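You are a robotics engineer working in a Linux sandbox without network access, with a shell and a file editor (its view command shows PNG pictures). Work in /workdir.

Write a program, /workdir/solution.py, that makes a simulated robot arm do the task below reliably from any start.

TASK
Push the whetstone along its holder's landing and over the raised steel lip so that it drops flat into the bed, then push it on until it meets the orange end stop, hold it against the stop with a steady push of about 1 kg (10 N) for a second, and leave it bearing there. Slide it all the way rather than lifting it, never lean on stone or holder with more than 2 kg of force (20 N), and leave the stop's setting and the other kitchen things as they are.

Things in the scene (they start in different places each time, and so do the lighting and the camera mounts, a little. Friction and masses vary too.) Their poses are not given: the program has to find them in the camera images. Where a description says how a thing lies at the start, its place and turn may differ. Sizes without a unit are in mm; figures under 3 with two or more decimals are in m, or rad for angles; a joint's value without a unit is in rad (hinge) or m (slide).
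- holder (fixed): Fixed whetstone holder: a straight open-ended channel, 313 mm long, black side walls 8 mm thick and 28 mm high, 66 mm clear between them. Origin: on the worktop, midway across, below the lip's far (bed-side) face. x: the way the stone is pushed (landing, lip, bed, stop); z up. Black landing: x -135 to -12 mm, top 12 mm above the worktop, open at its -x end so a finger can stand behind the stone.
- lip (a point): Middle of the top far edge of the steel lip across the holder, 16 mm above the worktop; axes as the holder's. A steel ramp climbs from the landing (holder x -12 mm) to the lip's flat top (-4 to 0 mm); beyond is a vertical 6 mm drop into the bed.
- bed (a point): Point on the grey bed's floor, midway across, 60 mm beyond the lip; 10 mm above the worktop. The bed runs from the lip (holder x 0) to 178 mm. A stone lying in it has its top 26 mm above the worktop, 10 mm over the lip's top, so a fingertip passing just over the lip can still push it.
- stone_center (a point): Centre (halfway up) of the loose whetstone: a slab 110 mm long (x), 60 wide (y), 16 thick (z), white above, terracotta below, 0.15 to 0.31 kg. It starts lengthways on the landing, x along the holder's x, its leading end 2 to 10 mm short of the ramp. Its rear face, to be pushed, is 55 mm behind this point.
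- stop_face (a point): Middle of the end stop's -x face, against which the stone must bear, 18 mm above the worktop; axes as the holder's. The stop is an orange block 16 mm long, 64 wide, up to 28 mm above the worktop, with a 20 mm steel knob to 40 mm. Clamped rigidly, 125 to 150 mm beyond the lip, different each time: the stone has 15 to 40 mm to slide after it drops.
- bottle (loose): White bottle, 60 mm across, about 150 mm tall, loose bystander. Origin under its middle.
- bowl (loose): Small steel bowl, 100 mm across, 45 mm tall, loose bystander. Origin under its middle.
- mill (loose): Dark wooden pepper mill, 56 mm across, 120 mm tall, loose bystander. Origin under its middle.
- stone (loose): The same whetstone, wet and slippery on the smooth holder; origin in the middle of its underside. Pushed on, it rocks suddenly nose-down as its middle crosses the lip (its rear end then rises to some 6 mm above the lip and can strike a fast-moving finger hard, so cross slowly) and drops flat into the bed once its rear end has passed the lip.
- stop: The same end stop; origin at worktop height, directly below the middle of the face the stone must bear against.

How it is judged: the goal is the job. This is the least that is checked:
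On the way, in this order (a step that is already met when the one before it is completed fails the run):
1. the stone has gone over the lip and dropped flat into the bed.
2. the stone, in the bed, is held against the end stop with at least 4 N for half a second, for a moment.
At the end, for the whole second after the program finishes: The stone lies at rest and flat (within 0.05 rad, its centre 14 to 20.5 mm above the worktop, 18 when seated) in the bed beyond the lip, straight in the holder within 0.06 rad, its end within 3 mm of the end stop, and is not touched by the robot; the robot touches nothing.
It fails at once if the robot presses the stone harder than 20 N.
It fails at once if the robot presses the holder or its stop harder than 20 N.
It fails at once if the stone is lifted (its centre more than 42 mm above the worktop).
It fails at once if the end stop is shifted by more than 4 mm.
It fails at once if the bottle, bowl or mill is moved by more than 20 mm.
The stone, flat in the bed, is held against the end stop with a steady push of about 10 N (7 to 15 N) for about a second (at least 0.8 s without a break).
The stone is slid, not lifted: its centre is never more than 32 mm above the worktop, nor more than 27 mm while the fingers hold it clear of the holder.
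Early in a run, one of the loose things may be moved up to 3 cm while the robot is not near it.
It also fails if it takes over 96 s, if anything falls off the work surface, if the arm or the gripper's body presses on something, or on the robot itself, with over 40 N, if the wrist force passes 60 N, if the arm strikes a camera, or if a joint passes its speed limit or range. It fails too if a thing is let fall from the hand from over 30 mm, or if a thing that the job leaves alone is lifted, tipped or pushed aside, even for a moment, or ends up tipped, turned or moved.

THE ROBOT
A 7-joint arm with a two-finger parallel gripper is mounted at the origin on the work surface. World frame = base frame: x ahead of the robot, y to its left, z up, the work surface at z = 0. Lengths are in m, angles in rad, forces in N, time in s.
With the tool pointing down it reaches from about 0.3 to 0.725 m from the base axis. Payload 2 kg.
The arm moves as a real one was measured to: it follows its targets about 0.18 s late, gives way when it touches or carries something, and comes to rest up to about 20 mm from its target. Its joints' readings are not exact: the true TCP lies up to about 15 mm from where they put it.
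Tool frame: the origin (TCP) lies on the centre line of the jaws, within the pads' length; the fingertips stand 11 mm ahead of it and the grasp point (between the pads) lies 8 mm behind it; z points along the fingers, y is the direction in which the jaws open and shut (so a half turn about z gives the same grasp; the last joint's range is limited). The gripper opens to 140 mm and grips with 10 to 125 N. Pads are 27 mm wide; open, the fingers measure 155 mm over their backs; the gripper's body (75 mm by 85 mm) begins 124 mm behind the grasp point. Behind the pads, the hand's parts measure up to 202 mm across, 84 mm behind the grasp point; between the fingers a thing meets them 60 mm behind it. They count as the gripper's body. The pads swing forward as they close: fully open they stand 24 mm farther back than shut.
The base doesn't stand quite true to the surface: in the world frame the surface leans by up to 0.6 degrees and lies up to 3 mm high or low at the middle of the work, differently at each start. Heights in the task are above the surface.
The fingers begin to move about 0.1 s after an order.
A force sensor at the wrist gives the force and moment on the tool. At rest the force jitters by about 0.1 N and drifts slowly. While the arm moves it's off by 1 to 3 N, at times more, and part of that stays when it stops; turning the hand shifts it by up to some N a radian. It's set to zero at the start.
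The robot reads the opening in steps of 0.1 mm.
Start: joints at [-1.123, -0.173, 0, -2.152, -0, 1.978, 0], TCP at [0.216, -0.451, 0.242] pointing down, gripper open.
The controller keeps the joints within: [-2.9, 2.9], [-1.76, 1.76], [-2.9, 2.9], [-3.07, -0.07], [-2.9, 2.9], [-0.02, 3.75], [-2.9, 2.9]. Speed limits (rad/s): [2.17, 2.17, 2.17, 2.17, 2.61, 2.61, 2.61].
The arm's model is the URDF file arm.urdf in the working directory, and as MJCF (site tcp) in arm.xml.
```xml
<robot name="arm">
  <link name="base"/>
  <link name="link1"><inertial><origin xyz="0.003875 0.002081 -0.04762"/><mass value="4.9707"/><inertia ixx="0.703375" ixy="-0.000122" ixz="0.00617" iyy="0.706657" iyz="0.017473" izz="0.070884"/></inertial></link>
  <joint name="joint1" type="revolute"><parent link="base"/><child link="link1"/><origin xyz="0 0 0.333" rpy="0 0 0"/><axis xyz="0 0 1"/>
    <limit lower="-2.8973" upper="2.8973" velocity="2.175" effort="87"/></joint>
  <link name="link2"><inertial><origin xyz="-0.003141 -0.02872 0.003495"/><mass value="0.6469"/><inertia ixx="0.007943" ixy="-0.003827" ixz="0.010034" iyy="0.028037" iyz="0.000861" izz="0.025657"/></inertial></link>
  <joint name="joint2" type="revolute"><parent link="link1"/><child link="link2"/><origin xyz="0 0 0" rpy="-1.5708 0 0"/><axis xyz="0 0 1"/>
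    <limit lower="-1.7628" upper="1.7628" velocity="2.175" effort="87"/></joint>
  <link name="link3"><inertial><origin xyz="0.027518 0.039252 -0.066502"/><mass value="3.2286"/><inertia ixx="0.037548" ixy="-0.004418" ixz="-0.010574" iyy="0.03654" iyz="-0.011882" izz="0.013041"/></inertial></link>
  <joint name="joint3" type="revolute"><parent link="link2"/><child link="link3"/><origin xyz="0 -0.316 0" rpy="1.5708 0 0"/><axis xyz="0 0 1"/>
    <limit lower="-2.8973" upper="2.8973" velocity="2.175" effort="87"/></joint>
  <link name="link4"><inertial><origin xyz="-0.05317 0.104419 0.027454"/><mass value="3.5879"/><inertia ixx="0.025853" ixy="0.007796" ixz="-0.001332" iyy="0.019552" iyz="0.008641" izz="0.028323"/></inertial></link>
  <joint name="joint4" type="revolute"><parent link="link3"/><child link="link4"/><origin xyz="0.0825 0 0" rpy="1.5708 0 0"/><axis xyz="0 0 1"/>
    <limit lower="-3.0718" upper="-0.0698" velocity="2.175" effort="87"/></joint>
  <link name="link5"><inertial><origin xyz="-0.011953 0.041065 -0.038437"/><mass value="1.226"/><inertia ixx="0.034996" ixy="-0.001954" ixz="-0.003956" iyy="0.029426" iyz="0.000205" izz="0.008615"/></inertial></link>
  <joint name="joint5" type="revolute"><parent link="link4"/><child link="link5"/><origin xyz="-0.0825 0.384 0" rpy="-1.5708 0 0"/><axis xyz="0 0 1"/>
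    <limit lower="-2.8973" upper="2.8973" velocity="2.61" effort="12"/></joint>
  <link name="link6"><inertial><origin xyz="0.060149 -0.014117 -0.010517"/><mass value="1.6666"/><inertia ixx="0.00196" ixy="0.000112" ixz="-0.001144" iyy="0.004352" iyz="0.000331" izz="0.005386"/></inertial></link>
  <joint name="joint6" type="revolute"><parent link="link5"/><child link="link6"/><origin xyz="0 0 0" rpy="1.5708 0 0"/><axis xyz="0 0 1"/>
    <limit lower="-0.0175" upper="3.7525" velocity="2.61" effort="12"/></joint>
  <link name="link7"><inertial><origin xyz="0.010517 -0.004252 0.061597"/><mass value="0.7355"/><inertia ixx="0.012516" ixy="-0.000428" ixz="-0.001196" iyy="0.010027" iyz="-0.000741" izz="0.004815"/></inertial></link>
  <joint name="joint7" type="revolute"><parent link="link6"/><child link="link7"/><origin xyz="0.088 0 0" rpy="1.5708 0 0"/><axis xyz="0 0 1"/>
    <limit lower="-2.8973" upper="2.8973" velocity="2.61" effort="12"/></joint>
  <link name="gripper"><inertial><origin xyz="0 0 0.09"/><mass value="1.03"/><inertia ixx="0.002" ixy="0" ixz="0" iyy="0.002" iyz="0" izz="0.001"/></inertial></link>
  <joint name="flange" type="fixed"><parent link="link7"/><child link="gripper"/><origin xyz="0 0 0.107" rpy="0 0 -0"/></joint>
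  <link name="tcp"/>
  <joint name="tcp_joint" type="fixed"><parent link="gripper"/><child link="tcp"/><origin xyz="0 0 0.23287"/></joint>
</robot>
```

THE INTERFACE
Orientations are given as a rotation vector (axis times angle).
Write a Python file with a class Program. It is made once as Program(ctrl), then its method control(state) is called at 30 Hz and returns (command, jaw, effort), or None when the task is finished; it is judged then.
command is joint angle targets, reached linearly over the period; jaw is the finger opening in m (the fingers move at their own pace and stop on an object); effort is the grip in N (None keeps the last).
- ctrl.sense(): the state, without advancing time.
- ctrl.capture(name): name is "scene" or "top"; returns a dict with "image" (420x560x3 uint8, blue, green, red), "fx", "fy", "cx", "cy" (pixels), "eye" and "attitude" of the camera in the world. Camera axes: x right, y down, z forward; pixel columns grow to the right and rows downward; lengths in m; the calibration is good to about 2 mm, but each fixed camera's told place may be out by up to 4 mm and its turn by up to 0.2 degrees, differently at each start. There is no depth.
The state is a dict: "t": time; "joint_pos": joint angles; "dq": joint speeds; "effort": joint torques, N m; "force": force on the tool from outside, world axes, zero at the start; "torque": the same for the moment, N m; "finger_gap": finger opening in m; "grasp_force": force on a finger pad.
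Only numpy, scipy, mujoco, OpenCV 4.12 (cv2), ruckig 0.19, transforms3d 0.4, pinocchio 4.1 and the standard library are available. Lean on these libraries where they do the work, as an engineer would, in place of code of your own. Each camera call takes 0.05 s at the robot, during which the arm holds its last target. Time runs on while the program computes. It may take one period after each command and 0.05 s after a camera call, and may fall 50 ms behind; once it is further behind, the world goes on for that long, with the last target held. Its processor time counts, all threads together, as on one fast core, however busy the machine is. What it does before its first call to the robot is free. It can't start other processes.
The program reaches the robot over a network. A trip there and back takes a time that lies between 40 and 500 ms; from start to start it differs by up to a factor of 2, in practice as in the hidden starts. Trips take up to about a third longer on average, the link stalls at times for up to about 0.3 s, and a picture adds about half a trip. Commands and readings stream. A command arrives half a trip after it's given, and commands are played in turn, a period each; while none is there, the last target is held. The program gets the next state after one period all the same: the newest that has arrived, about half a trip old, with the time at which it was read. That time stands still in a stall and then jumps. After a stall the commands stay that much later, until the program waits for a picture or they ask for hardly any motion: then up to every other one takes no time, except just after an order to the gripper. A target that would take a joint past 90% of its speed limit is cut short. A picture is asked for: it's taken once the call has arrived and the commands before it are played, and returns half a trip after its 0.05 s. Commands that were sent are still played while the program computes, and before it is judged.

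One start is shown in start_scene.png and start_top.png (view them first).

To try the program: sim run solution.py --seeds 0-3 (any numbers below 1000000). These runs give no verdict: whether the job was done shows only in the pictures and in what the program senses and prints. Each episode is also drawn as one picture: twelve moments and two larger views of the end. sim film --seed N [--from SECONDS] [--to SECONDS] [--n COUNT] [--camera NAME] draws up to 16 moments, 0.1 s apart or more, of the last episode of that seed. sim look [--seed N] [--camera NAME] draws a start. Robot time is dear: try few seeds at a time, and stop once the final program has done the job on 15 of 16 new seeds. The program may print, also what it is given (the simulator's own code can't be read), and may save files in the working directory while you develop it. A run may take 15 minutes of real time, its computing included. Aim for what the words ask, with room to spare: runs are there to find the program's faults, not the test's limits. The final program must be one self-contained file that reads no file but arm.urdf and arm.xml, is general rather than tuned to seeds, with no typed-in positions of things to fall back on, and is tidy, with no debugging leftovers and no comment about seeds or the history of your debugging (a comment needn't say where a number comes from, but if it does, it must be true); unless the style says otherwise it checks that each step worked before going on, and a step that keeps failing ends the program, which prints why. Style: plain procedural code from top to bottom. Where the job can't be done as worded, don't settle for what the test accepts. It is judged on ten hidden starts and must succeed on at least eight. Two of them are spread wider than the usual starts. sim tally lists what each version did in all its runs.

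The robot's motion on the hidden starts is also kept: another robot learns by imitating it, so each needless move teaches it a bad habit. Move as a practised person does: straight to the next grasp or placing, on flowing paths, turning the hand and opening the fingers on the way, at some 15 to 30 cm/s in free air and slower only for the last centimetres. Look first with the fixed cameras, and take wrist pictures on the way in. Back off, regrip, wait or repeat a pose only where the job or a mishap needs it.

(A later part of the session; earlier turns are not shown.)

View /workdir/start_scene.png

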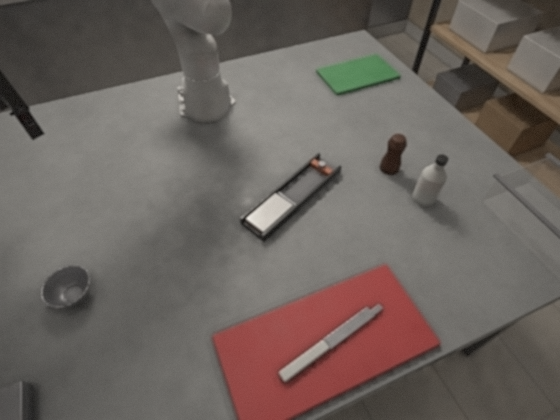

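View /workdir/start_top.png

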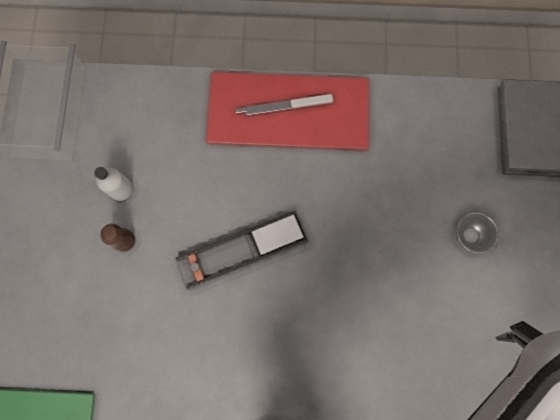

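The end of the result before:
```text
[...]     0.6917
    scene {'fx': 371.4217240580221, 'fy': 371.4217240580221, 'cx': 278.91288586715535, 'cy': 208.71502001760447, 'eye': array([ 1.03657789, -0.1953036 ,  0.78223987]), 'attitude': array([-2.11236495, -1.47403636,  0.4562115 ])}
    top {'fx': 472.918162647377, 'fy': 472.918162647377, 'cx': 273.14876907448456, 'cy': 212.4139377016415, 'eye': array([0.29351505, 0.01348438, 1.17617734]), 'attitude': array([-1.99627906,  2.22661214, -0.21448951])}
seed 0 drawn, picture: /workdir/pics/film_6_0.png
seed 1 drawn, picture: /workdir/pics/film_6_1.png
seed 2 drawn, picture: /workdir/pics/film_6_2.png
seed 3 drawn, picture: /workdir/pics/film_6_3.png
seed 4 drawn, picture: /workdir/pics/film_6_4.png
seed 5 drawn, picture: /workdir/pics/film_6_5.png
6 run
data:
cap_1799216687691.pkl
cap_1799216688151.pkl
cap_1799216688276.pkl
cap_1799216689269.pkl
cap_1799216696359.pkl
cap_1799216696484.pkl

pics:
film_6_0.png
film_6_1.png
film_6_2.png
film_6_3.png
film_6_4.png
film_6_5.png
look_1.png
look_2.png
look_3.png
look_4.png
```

```bash
cd /workdir; cat > dev/view.py <<'E'
import pickle,glob,numpy as np,cv2
from scipy.spatial.transform import Rotation as Ro
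rows=[]
for f in sorted(glob.glob('data/cap_*')):
    d=pickle.load(open(f,'rb')); r=[]
    for k in ('scene','top'):
        c=d[k]; R=Ro.from_rotvec(c['attitude']).as_matrix()
        p=R.T@(np.array([.53,0,.02])-c['eye']); u,v=int(c['fx']*p[0]/p[2]+c['cx']),int(c['fy']*p[1]/p[2]+c['cy'])
        r.append(cv2.resize(c['image'][v-60:v+60,u-100:u+100],None,fx=4,fy=4,interpolation=cv2.INTER_CUBIC))
    rows.append(np.hstack(r))
cv2.imwrite('data/a.png',np.vstack(rows[:3]));cv2.imwrite('data/b.png',np.vstack(rows[3:]))
E
python dev/view.py
```

View /workdir/data/a.png

View /workdir/data/b.png

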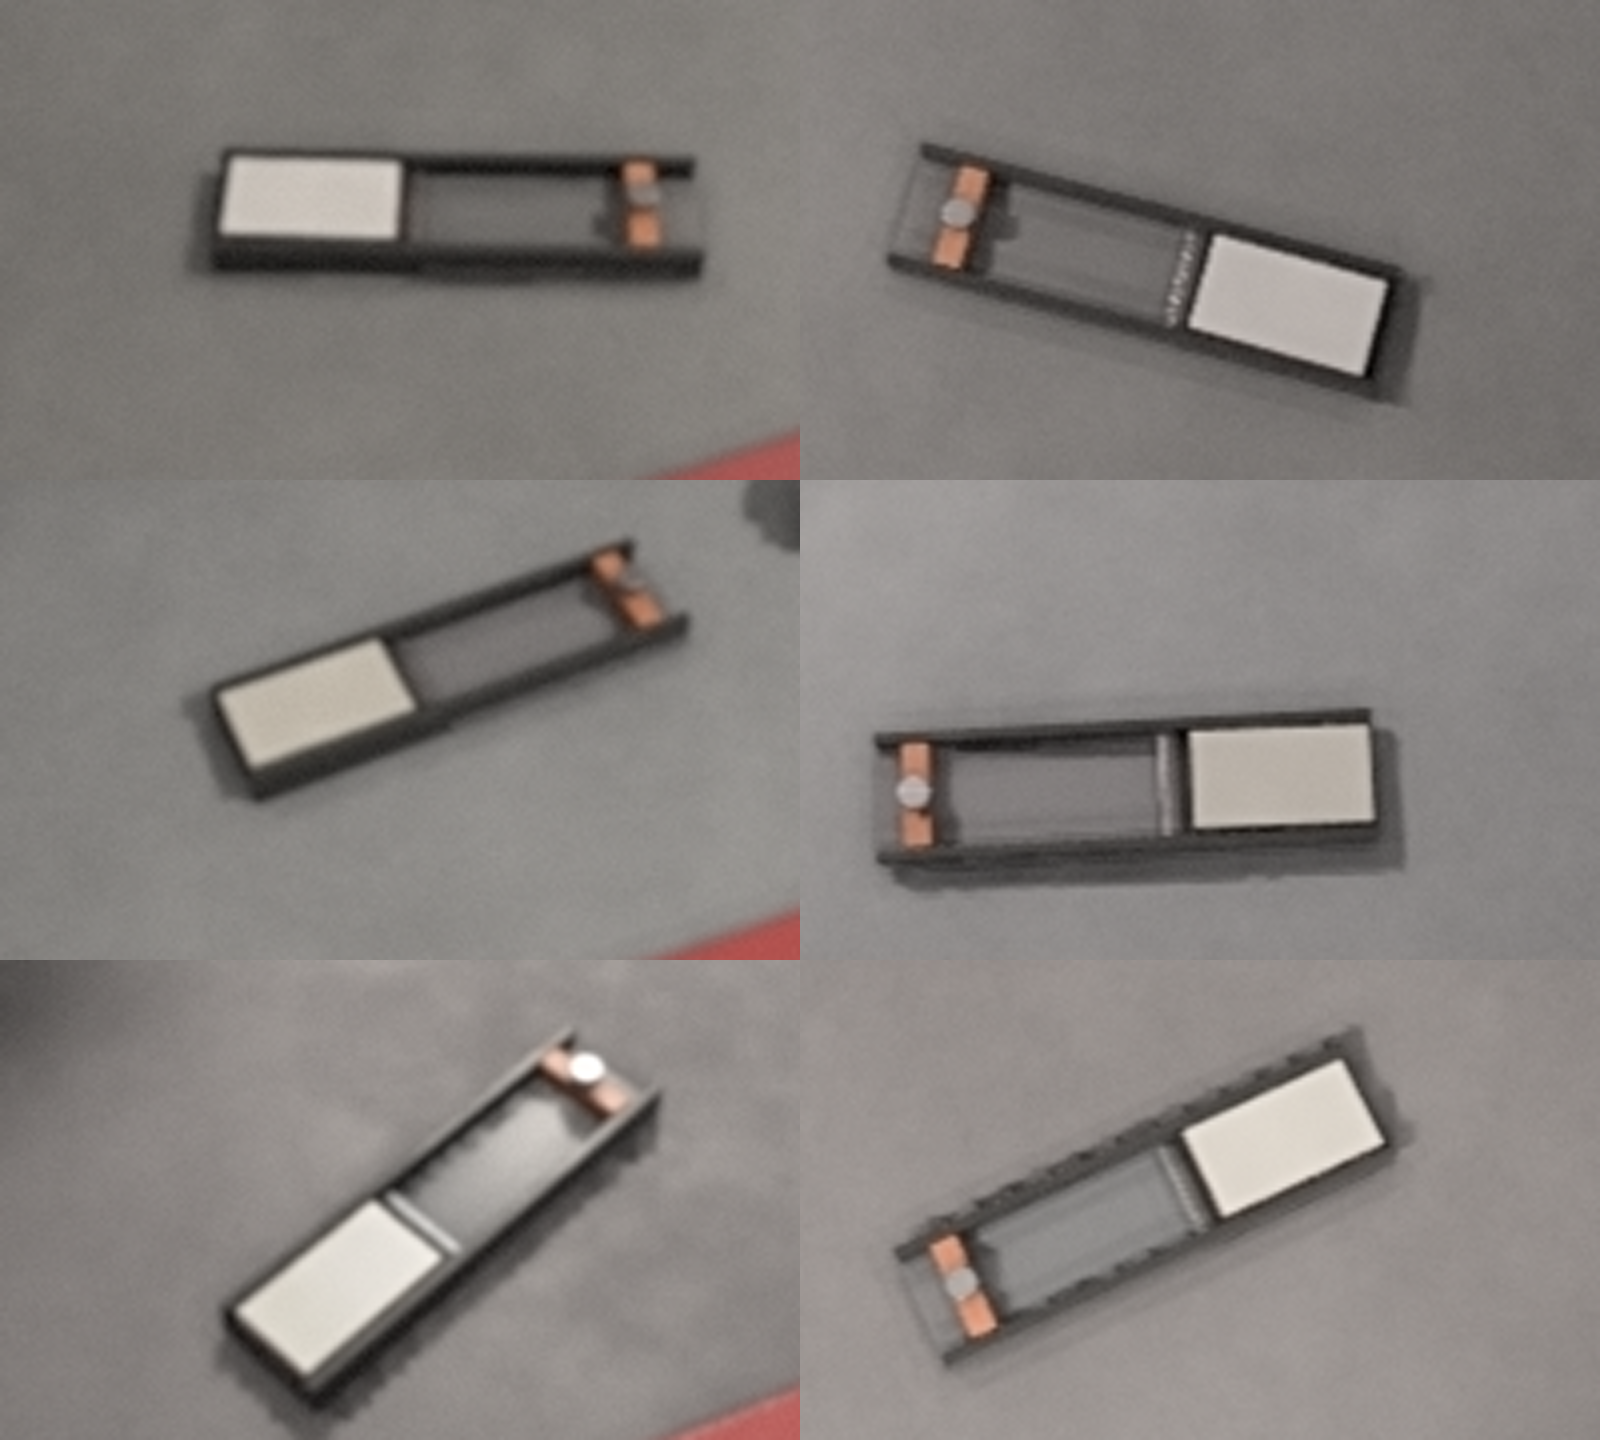

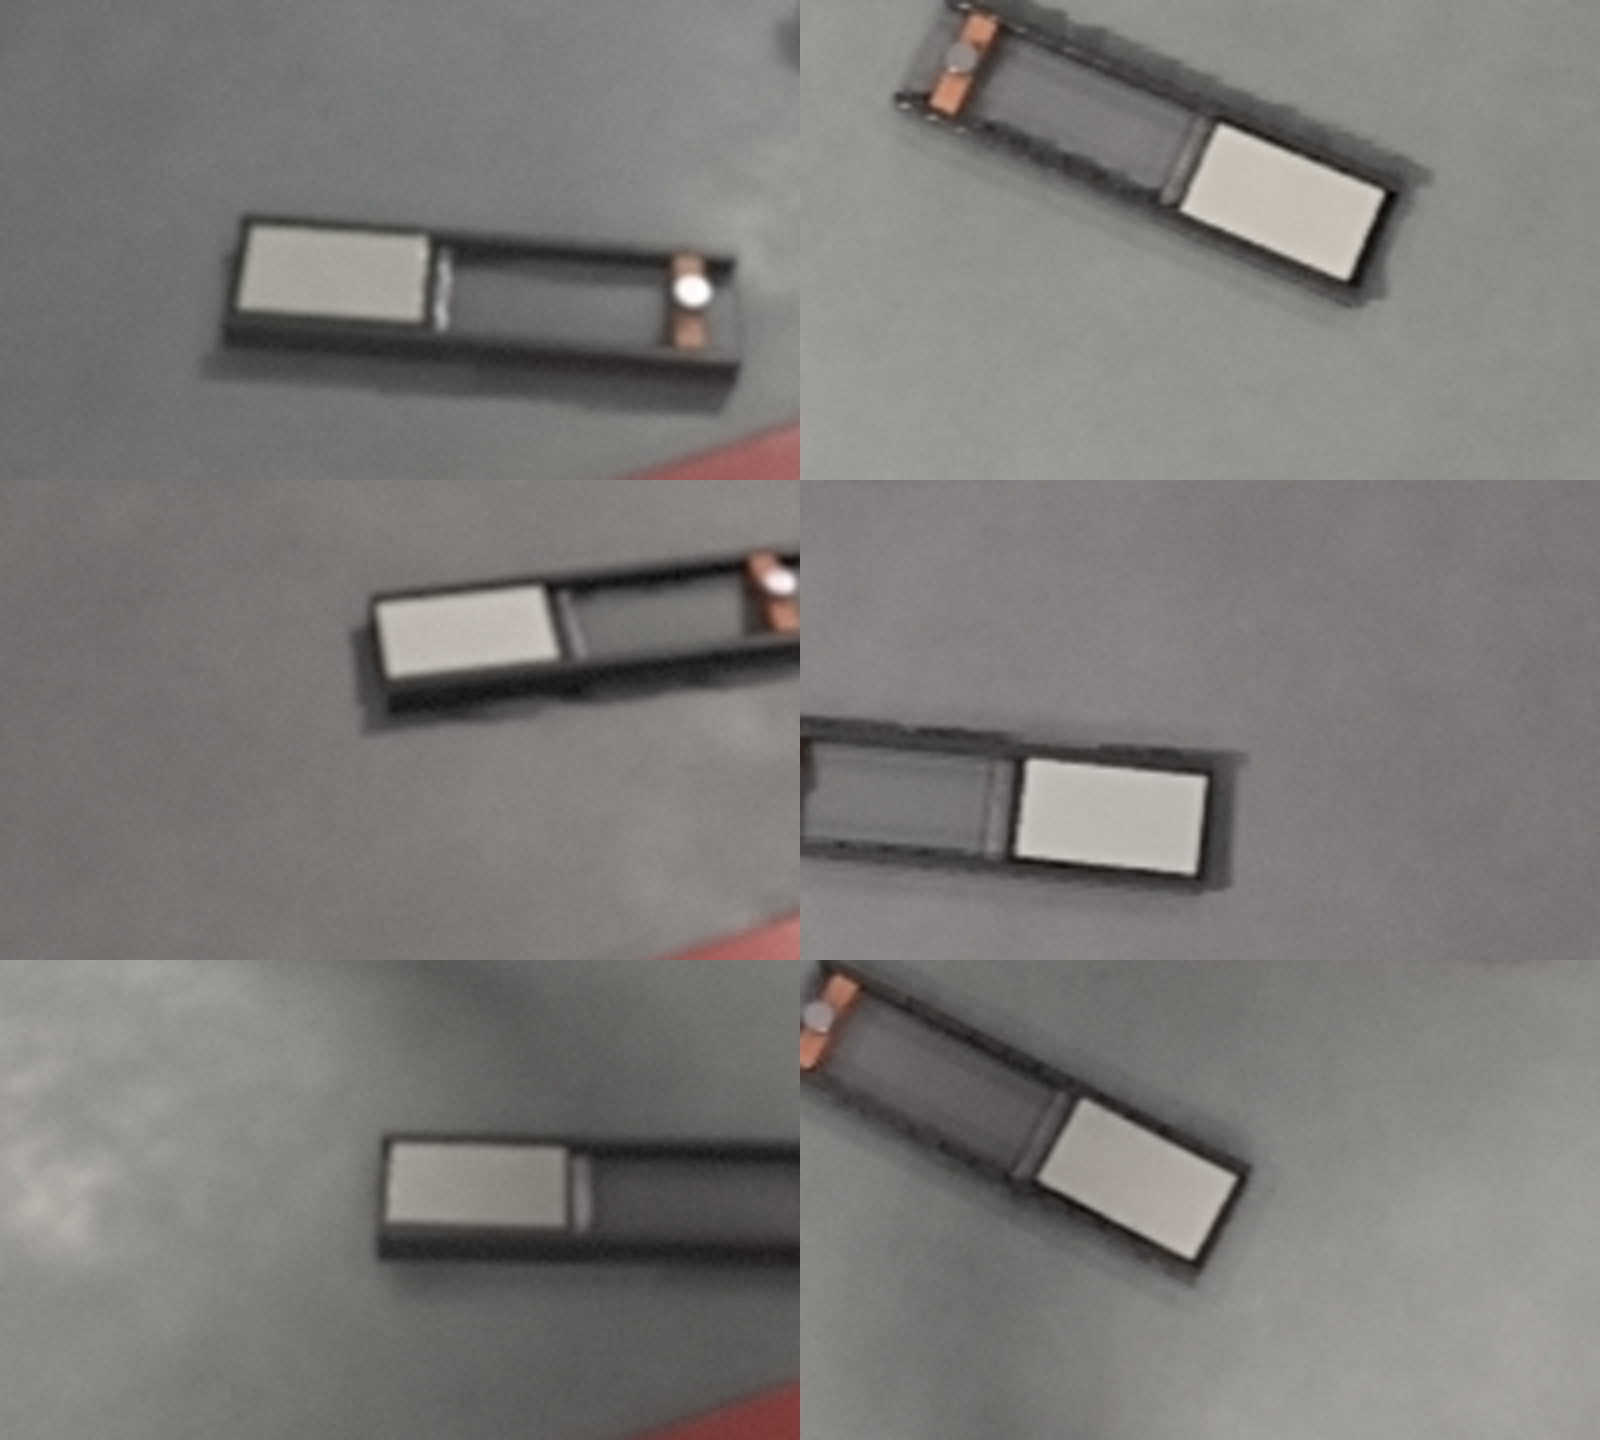

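```bash
cd /workdir; cat > dev/vis.py <<'E'
import numpy as np, cv2
from scipy.spatial.transform import Rotation
STONE_LENGTH, STONE_WIDTH, STOP_LENGTH, RIM_Z = .110,.060,.016,.028

def project(shot, points):
    local = (points - shot["eye"]) @ Rotation.from_rotvec(shot["attitude"]).as_matrix()
    return local[..., :2] / local[..., 2:] * [shot["fx"], shot["fy"]] + [shot["cx"], shot["cy"]]

def rectify(shot, origin, u, v, size):
    """The picture as it falls on a plane: pixel (column, row) shows origin + column * u + row * v."""
    corners = np.array([[0, 0], [size[0], 0], size, [0, size[1]]], np.float32)
    seen = project(shot, origin + corners @ np.array([u, v])).astype(np.float32)
    warp = cv2.getPerspectiveTransform(corners, seen)
    return cv2.warpPerspective(shot["image"], warp, size, flags=cv2.INTER_LINEAR | cv2.WARP_INVERSE_MAP)

def find_holder(shot):
    pitch=.002
    origin=np.array([.15,-.55,RIM_Z])
    plan=rectify(shot,origin,[pitch,0,0],[0,pitch,0],(350,550))
    grey=cv2.GaussianBlur(plan.min(axis=2),(0,0),.7)
    b,g,r=cv2.split(plan.astype(np.float32))
    rows,cols=np.nonzero((r>1.25*g)&(g>1.15*b)&(r-b>35))
    orange=origin[:2]+pitch*np.c_[cols,rows]
    best=None
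    for level in range(60,250,10):
        for c in cv2.findContours((grey>level).astype(np.uint8),cv2.RETR_LIST,cv2.CHAIN_APPROX_SIMPLE)[0]:
            area=cv2.contourArea(c)*pitch**2
            if not .75<area/(STONE_LENGTH*STONE_WIDTH)<1.2: continue
            mid,(w,h),ang=cv2.minAreaRect(c)
            ang=np.radians(ang)+(np.pi/2 if h>w else 0)
            L,W=max(w,h)*pitch,min(w,h)*pitch
            misfit=abs(L-STONE_LENGTH)+abs(W-STONE_WIDTH)+(L*W-area)/L
            if misfit>.02 or (best and misfit>best[0]): continue
            centre=origin[:2]+pitch*np.array(mid)
            for s in (1,-1):
                ax=s*np.array([np.cos(ang),np.sin(ang)])
                loc=(orange-centre)@np.array([ax,[-ax[1],ax[0]]]).T
                near=(loc[:,0]>.17)&(loc[:,0]<.28)&(abs(loc[:,1])<.05)
                if near.sum()*pitch**2>3e-4:
                    lo,hi=np.percentile(loc[near],[4,96],axis=0)
                    m=(lo+hi)/2
                    best=(misfit,centre,centre+m[0]*ax+m[1]*np.array([-ax[1],ax[0]]),L,W,hi-lo,m,level)
    return best
if __name__=='__main__':
    import pickle,glob,time
    np.set_printoptions(precision=4,suppress=True)
    for f in sorted(glob.glob('data/cap_*')):
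        d=pickle.load(open(f,'rb'))
        for k in d:
            t=time.time();b=find_holder(d[k]);print(k,np.hstack(b),round(time.time()-t,3))
E
python dev/vis.py
cat > dev/ex1.py <<'E'
import sys; sys.path.insert(0,'/workdir/dev')
import pickle,time,numpy as np,mujoco
from scipy.spatial.transform import Rotation
E
sed -n '/^STONE_LENGTH/,/return best/p' dev/vis.py | sed '1i import cv2' >> dev/ex1.py
cat >> dev/ex1.py <<'E'
M=mujoco.MjModel.from_xml_path('arm.xml');D=mujoco.MjData(M)
def fk(q):
    D.qpos[:]=q;mujoco.mj_kinematics(M,D);mujoco.mj_comPos(M,D)
    J=np.zeros((6,7));mujoco.mj_jacSite(M,D,J[:3],J[3:],0)
    return D.site_xpos[0].copy(),D.site_xmat[0].reshape(3,3).copy(),J
def ik(p,yaw,q):
    Rg=Rotation.from_euler('xz',[np.pi,yaw]).as_matrix();q=q.copy();fr=[0,1,3,4,5,6]
    for _ in range(3):
        x,R,J=fk(q);q[fr]+=np.linalg.solve(J[:,fr],np.r_[p-x,Rotation.from_matrix(Rg@R.T).as_rotvec()])
    return q
class Program:
    def __init__(s,c): s.c=c;s.log=[];s.shots=[];s.g=s.run()
    def control(s,st):
        s.st=st
        try: q=next(s.g)
        except StopIteration:
            pickle.dump((s.log,s.shots),open('/workdir/data/ex_%d.pkl'%(time.time()*1000),'wb'));return None
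        s.log.append(dict(st,cmd=q.copy()));return q,0.,40
    def cap(s):
        d={k:s.c.capture(k) for k in('scene','top')};s.shots.append((len(s.log),d,s.c.sense()));return d
    def mv(s,p,yaw,T):
        p0,y0=s.p,s.y;n=int(T*30)
        for i in range(1,n+1):
            u=i/n;u=u**3*(10-15*u+6*u*u);s.p=p0+(p-p0)*u;s.y=y0+(yaw-y0)*u;s.q=ik(s.p,s.y,s.q);yield s.q
    def lin(s,v,T,stop=lambda:False):
        for i in range(int(T*30)):
            if stop():return
            s.p=s.p+np.array(v)/30;s.q=ik(s.p,s.y,s.q);yield s.q
    def run(s):
        s.q=s.st['joint_pos'].copy();s.p,R,_=fk(s.q);s.y=np.arctan2(R[1,0],R[0,0])
        b=find_holder(s.cap()['top']);a=b[2]-b[1];a/=np.linalg.norm(a);yaw=np.arctan2(-a[1],-a[0]);a=np.r_[a,0]
        P=np.r_[b[1],0]-a*.1
        yield from s.mv(P+[0,0,.2],yaw,2.5)
        yield from s.mv(P+[0,0,.08],yaw,1.2)
        yield from s.lin([0,0,0],1.2);s.cap()
        yield from s.lin(a*.03,6);yield from s.lin([0,0,0],1);s.cap()
        yield from s.mv(P+[0,0,.08],yaw,1.5)
        yield from s.mv(P+[0,0,.05],yaw,1)
        yield from s.lin([0,0,0],1);s.cap();f0=s.st['force'][2]
        yield from s.lin([0,0,-.012],7,lambda:s.st['force'][2]-f0>7)
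        yield from s.lin([0,0,0],1);s.cap()
        yield from s.lin([0,0,.015],3.5);yield from s.lin([0,0,0],1);s.cap()
E
sim run dev/ex1.py --seeds 0-1
```

```text
scene [  0.0045   0.4802  -0.0461   0.5551   0.1503   0.1092   0.0598   0.0186
   0.0658   0.2102   0.0033 140.    ] 0.044
top [  0.0034   0.4839  -0.0482   0.5611   0.1482   0.1099   0.0596   0.0172
   0.0608   0.211    0.0034 130.    ] 0.041
scene [  0.0047   0.4998  -0.0477   0.4821   0.1755   0.109    0.0595   0.0205
   0.0637   0.2238   0.0028 130.    ] 0.038
top [  0.004    0.4968  -0.0494   0.4786   0.1747   0.1104   0.0603   0.0148
   0.0595   0.2248   0.0042 120.    ] 0.038
seed 0: ran (30.32 s)
  peaks (forces smoothed over 0.04 s; joint_speed as a share of its limit): {'wrist_N': 10.42, 'joint_speed': 0.51}
seed 1: ran (31.84 s)
  peaks (forces smoothed over 0.04 s; joint_speed as a share of its limit): {'wrist_N': 10.12, 'joint_speed': 0.33}
seed 0 drawn, picture: /workdir/pics/film_8_0.png
seed 1 drawn, picture: /workdir/pics/film_8_1.png
2 run
Traceback (most recent call last):
  File "/workdir/dev/vis.py", line 50, in <module>
    t=time.time();b=find_holder(d[k]);print(k,np.hstack(b),round(time.time()-t,3))
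                                              ~~~~~~~~~^^^
TypeError: arrays to stack must be passed as a "sequence" type such as list or tuple.
```

```bash
cd /workdir; cat > dev/plot.py <<'E'
import numpy as np,cv2
COL=[(0,0,220),(0,150,0),(220,0,0),(0,150,200),(180,0,180),(150,150,0),(0,0,0)]
def plot(panels,fn,W=1500,H=230):
    out=[]
    for name,t,Y in panels:
        Y=np.array(Y).reshape(len(t),-1);im=np.full((H,W,3),255,np.uint8);lo,hi=np.nanmin(Y),np.nanmax(Y)+1e-9
        X=lambda x:60+(x-t[0])/(t[-1]-t[0])*(W-70);V=lambda y:H-15-(y-lo)/(hi-lo)*(H-30)
        st=10**np.floor(np.log10((hi-lo)/3));st*=[1,2,5][int(np.searchsorted([9,18],(hi-lo)/st))]
        for y in np.arange(np.ceil(lo/st)*st,hi,st):
            cv2.line(im,(60,int(V(y))),(W,int(V(y))),(220,)*3);cv2.putText(im,'%.4g'%(round(y,8)),(2,int(V(y))+4),0,.4,(0,0,0))
        for x in range(int(t[0])+1,int(t[-1])+1):
            cv2.line(im,(int(X(x)),0),(int(X(x)),H),(230,)*3);cv2.putText(im,str(x),(int(X(x)),H-2),0,.35,(0,0,0))
        for k in range(Y.shape[1]): cv2.polylines(im,[np.c_[X(np.array(t)),V(Y[:,k])].astype(np.int32)],False,COL[k%7],1,cv2.LINE_AA)
        cv2.putText(im,name,(70,14),0,.5,(0,0,0));out.append(im)
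    cv2.imwrite(fn,np.vstack(out))
E
cat > dev/an1.py <<'E'
import sys,glob;from ex1 import *;from plot import plot
for n,f in enumerate(sorted(glob.glob('data/ex_*'))):
    log,shots=pickle.load(open(f,'rb'));g=lambda k:np.array([l[k] for l in log])
    t=np.arange(len(log))/30;q=g('joint_pos');c=g('cmd');P=np.array([fk(x)[0] for x in q]);C=np.array([fk(x)[0] for x in c])
    G=[]
    for x in q:
        D.qpos[:]=x;D.qvel[:]=0;mujoco.mj_forward(M,D);G.append(D.qfrc_bias.copy())
    plot([('z',t,np.minimum(np.c_[P[:,2],C[:,2]],.1)*1e3),('P-C',t,np.clip(P-C,-.03,.03)*1e3),('q-c',t,np.clip(q-c,-.04,.04)),('F',t,g('force')),('tau-g',t,g('effort')-G),('t-i',t,np.r_[0,np.diff(g('t'))].clip(0,.2))],'data/p%d.png'%n)
    print([(i/30,s['t'],s['finger_gap']) for i,d,s in shots])
    rows=[]
    for i,d,s in shots[1:]:
        r=[]
        for k in d:
            p=fk(s['joint_pos'])[0];uv=project(d[k],p);u,v=uv.astype(int)
            im=cv2.resize(d[k]['image'][v-45:v+25,u-35:u+35],None,fx=5,fy=5,interpolation=cv2.INTER_CUBIC)
            R=fk(s['joint_pos'])[1]
            for pt in (p,p+R[:,2]*.011):
                cv2.circle(im,tuple(((project(d[k],pt)-[u-35,v-45]+.5)*5).astype(int).tolist()),2,(0,0,255),-1)
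            r.append(im)
        rows.append(np.vstack(r))
    cv2.imwrite('data/s%d.png'%n,np.hstack(rows))
E
PYTHONPATH=dev python dev/an1.py
```

View /workdir/data/p0.png

View /workdir/data/p1.png

View /workdir/data/s0.png

View /workdir/data/s1.png

View /workdir/pics/film_8_0.png

```text
Traceback (most recent call last):
  File "/workdir/dev/an1.py", line 1, in <module>
    import sys,glob;from ex1 import *;from plot import plot
                    ^^^^^^^^^^^^^^^^^
  File "/workdir/dev/ex1.py", line 4, in <module>
    import cv2
ModuleNotFoundError: No module named 'cv2'
```

```text
The path /workdir/data/p0.png does not exist. Please provide a valid path.
```

```text
The path /workdir/data/p1.png does not exist. Please provide a valid path.
```

```text
The path /workdir/data/s0.png does not exist. Please provide a valid path.
```

```text
The path /workdir/data/s1.png does not exist. Please provide a valid path.
```

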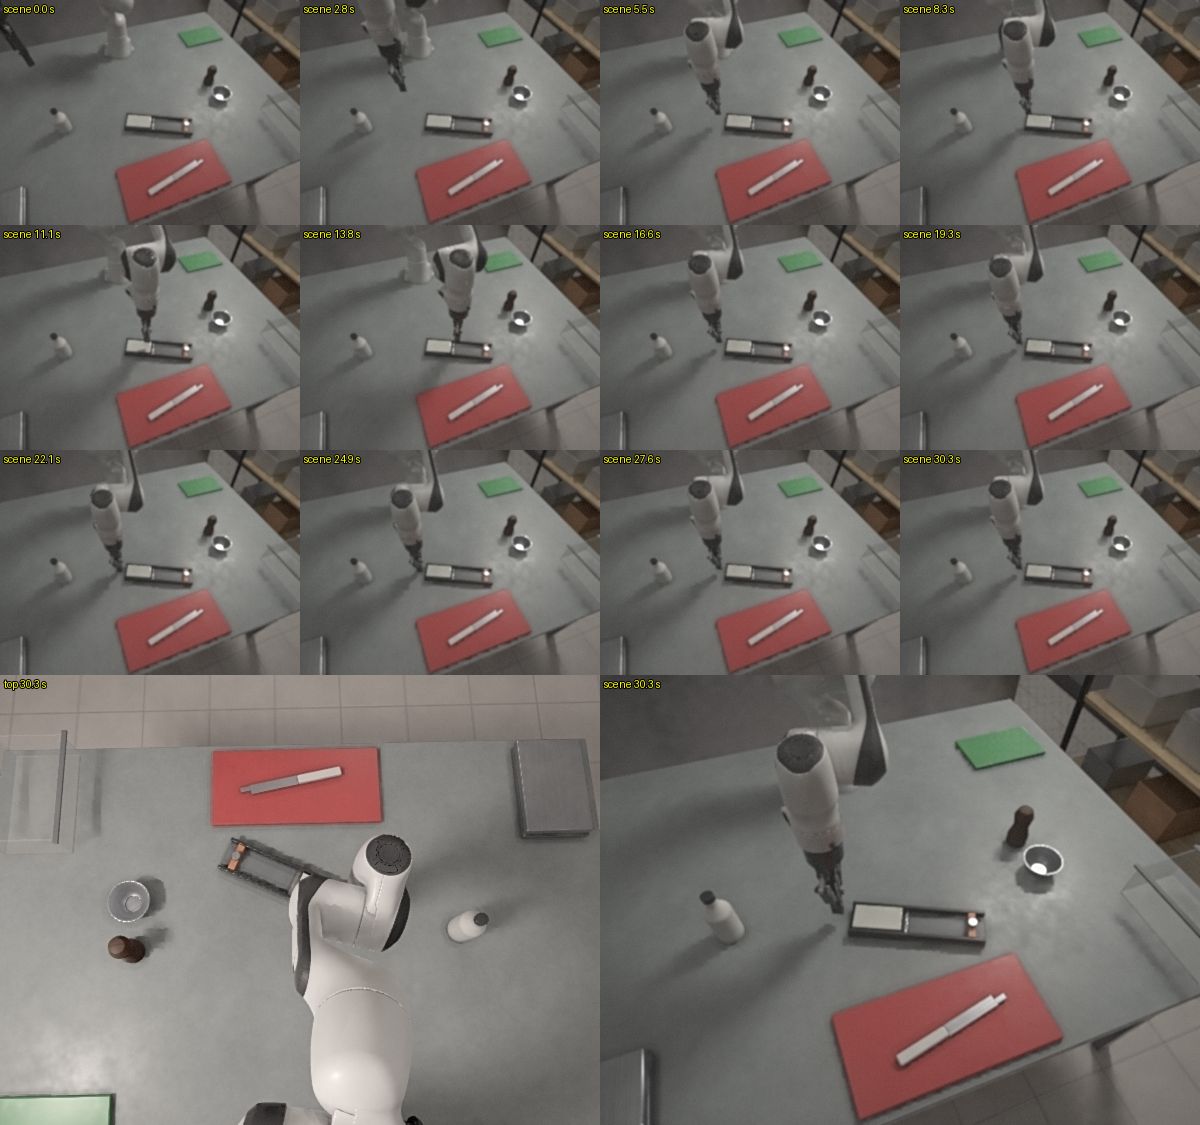

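```bash
cd /workdir; python dev/an1.py
```

View /workdir/data/p0.png

View /workdir/data/p1.png

View /workdir/data/s0.png

View /workdir/data/s1.png

```text
[(0.0, 0.5917, 0.140052), (4.9, 6.1583, 0.0), (11.9, 13.875, 0.0), (15.4, 18.0917, 0.0), (20.133333333333333, 23.5083, -0.0), (24.633333333333333, 28.925, -0.0)]
[(0.0, 0.7583, 0.140052), (4.9, 6.6, 0.0), (11.9, 14.475, 0.0), (15.4, 18.9417, 0.0), (20.566666666666666, 25.0083, -0.0), (25.066666666666666, 30.4083, -0.0)]
```

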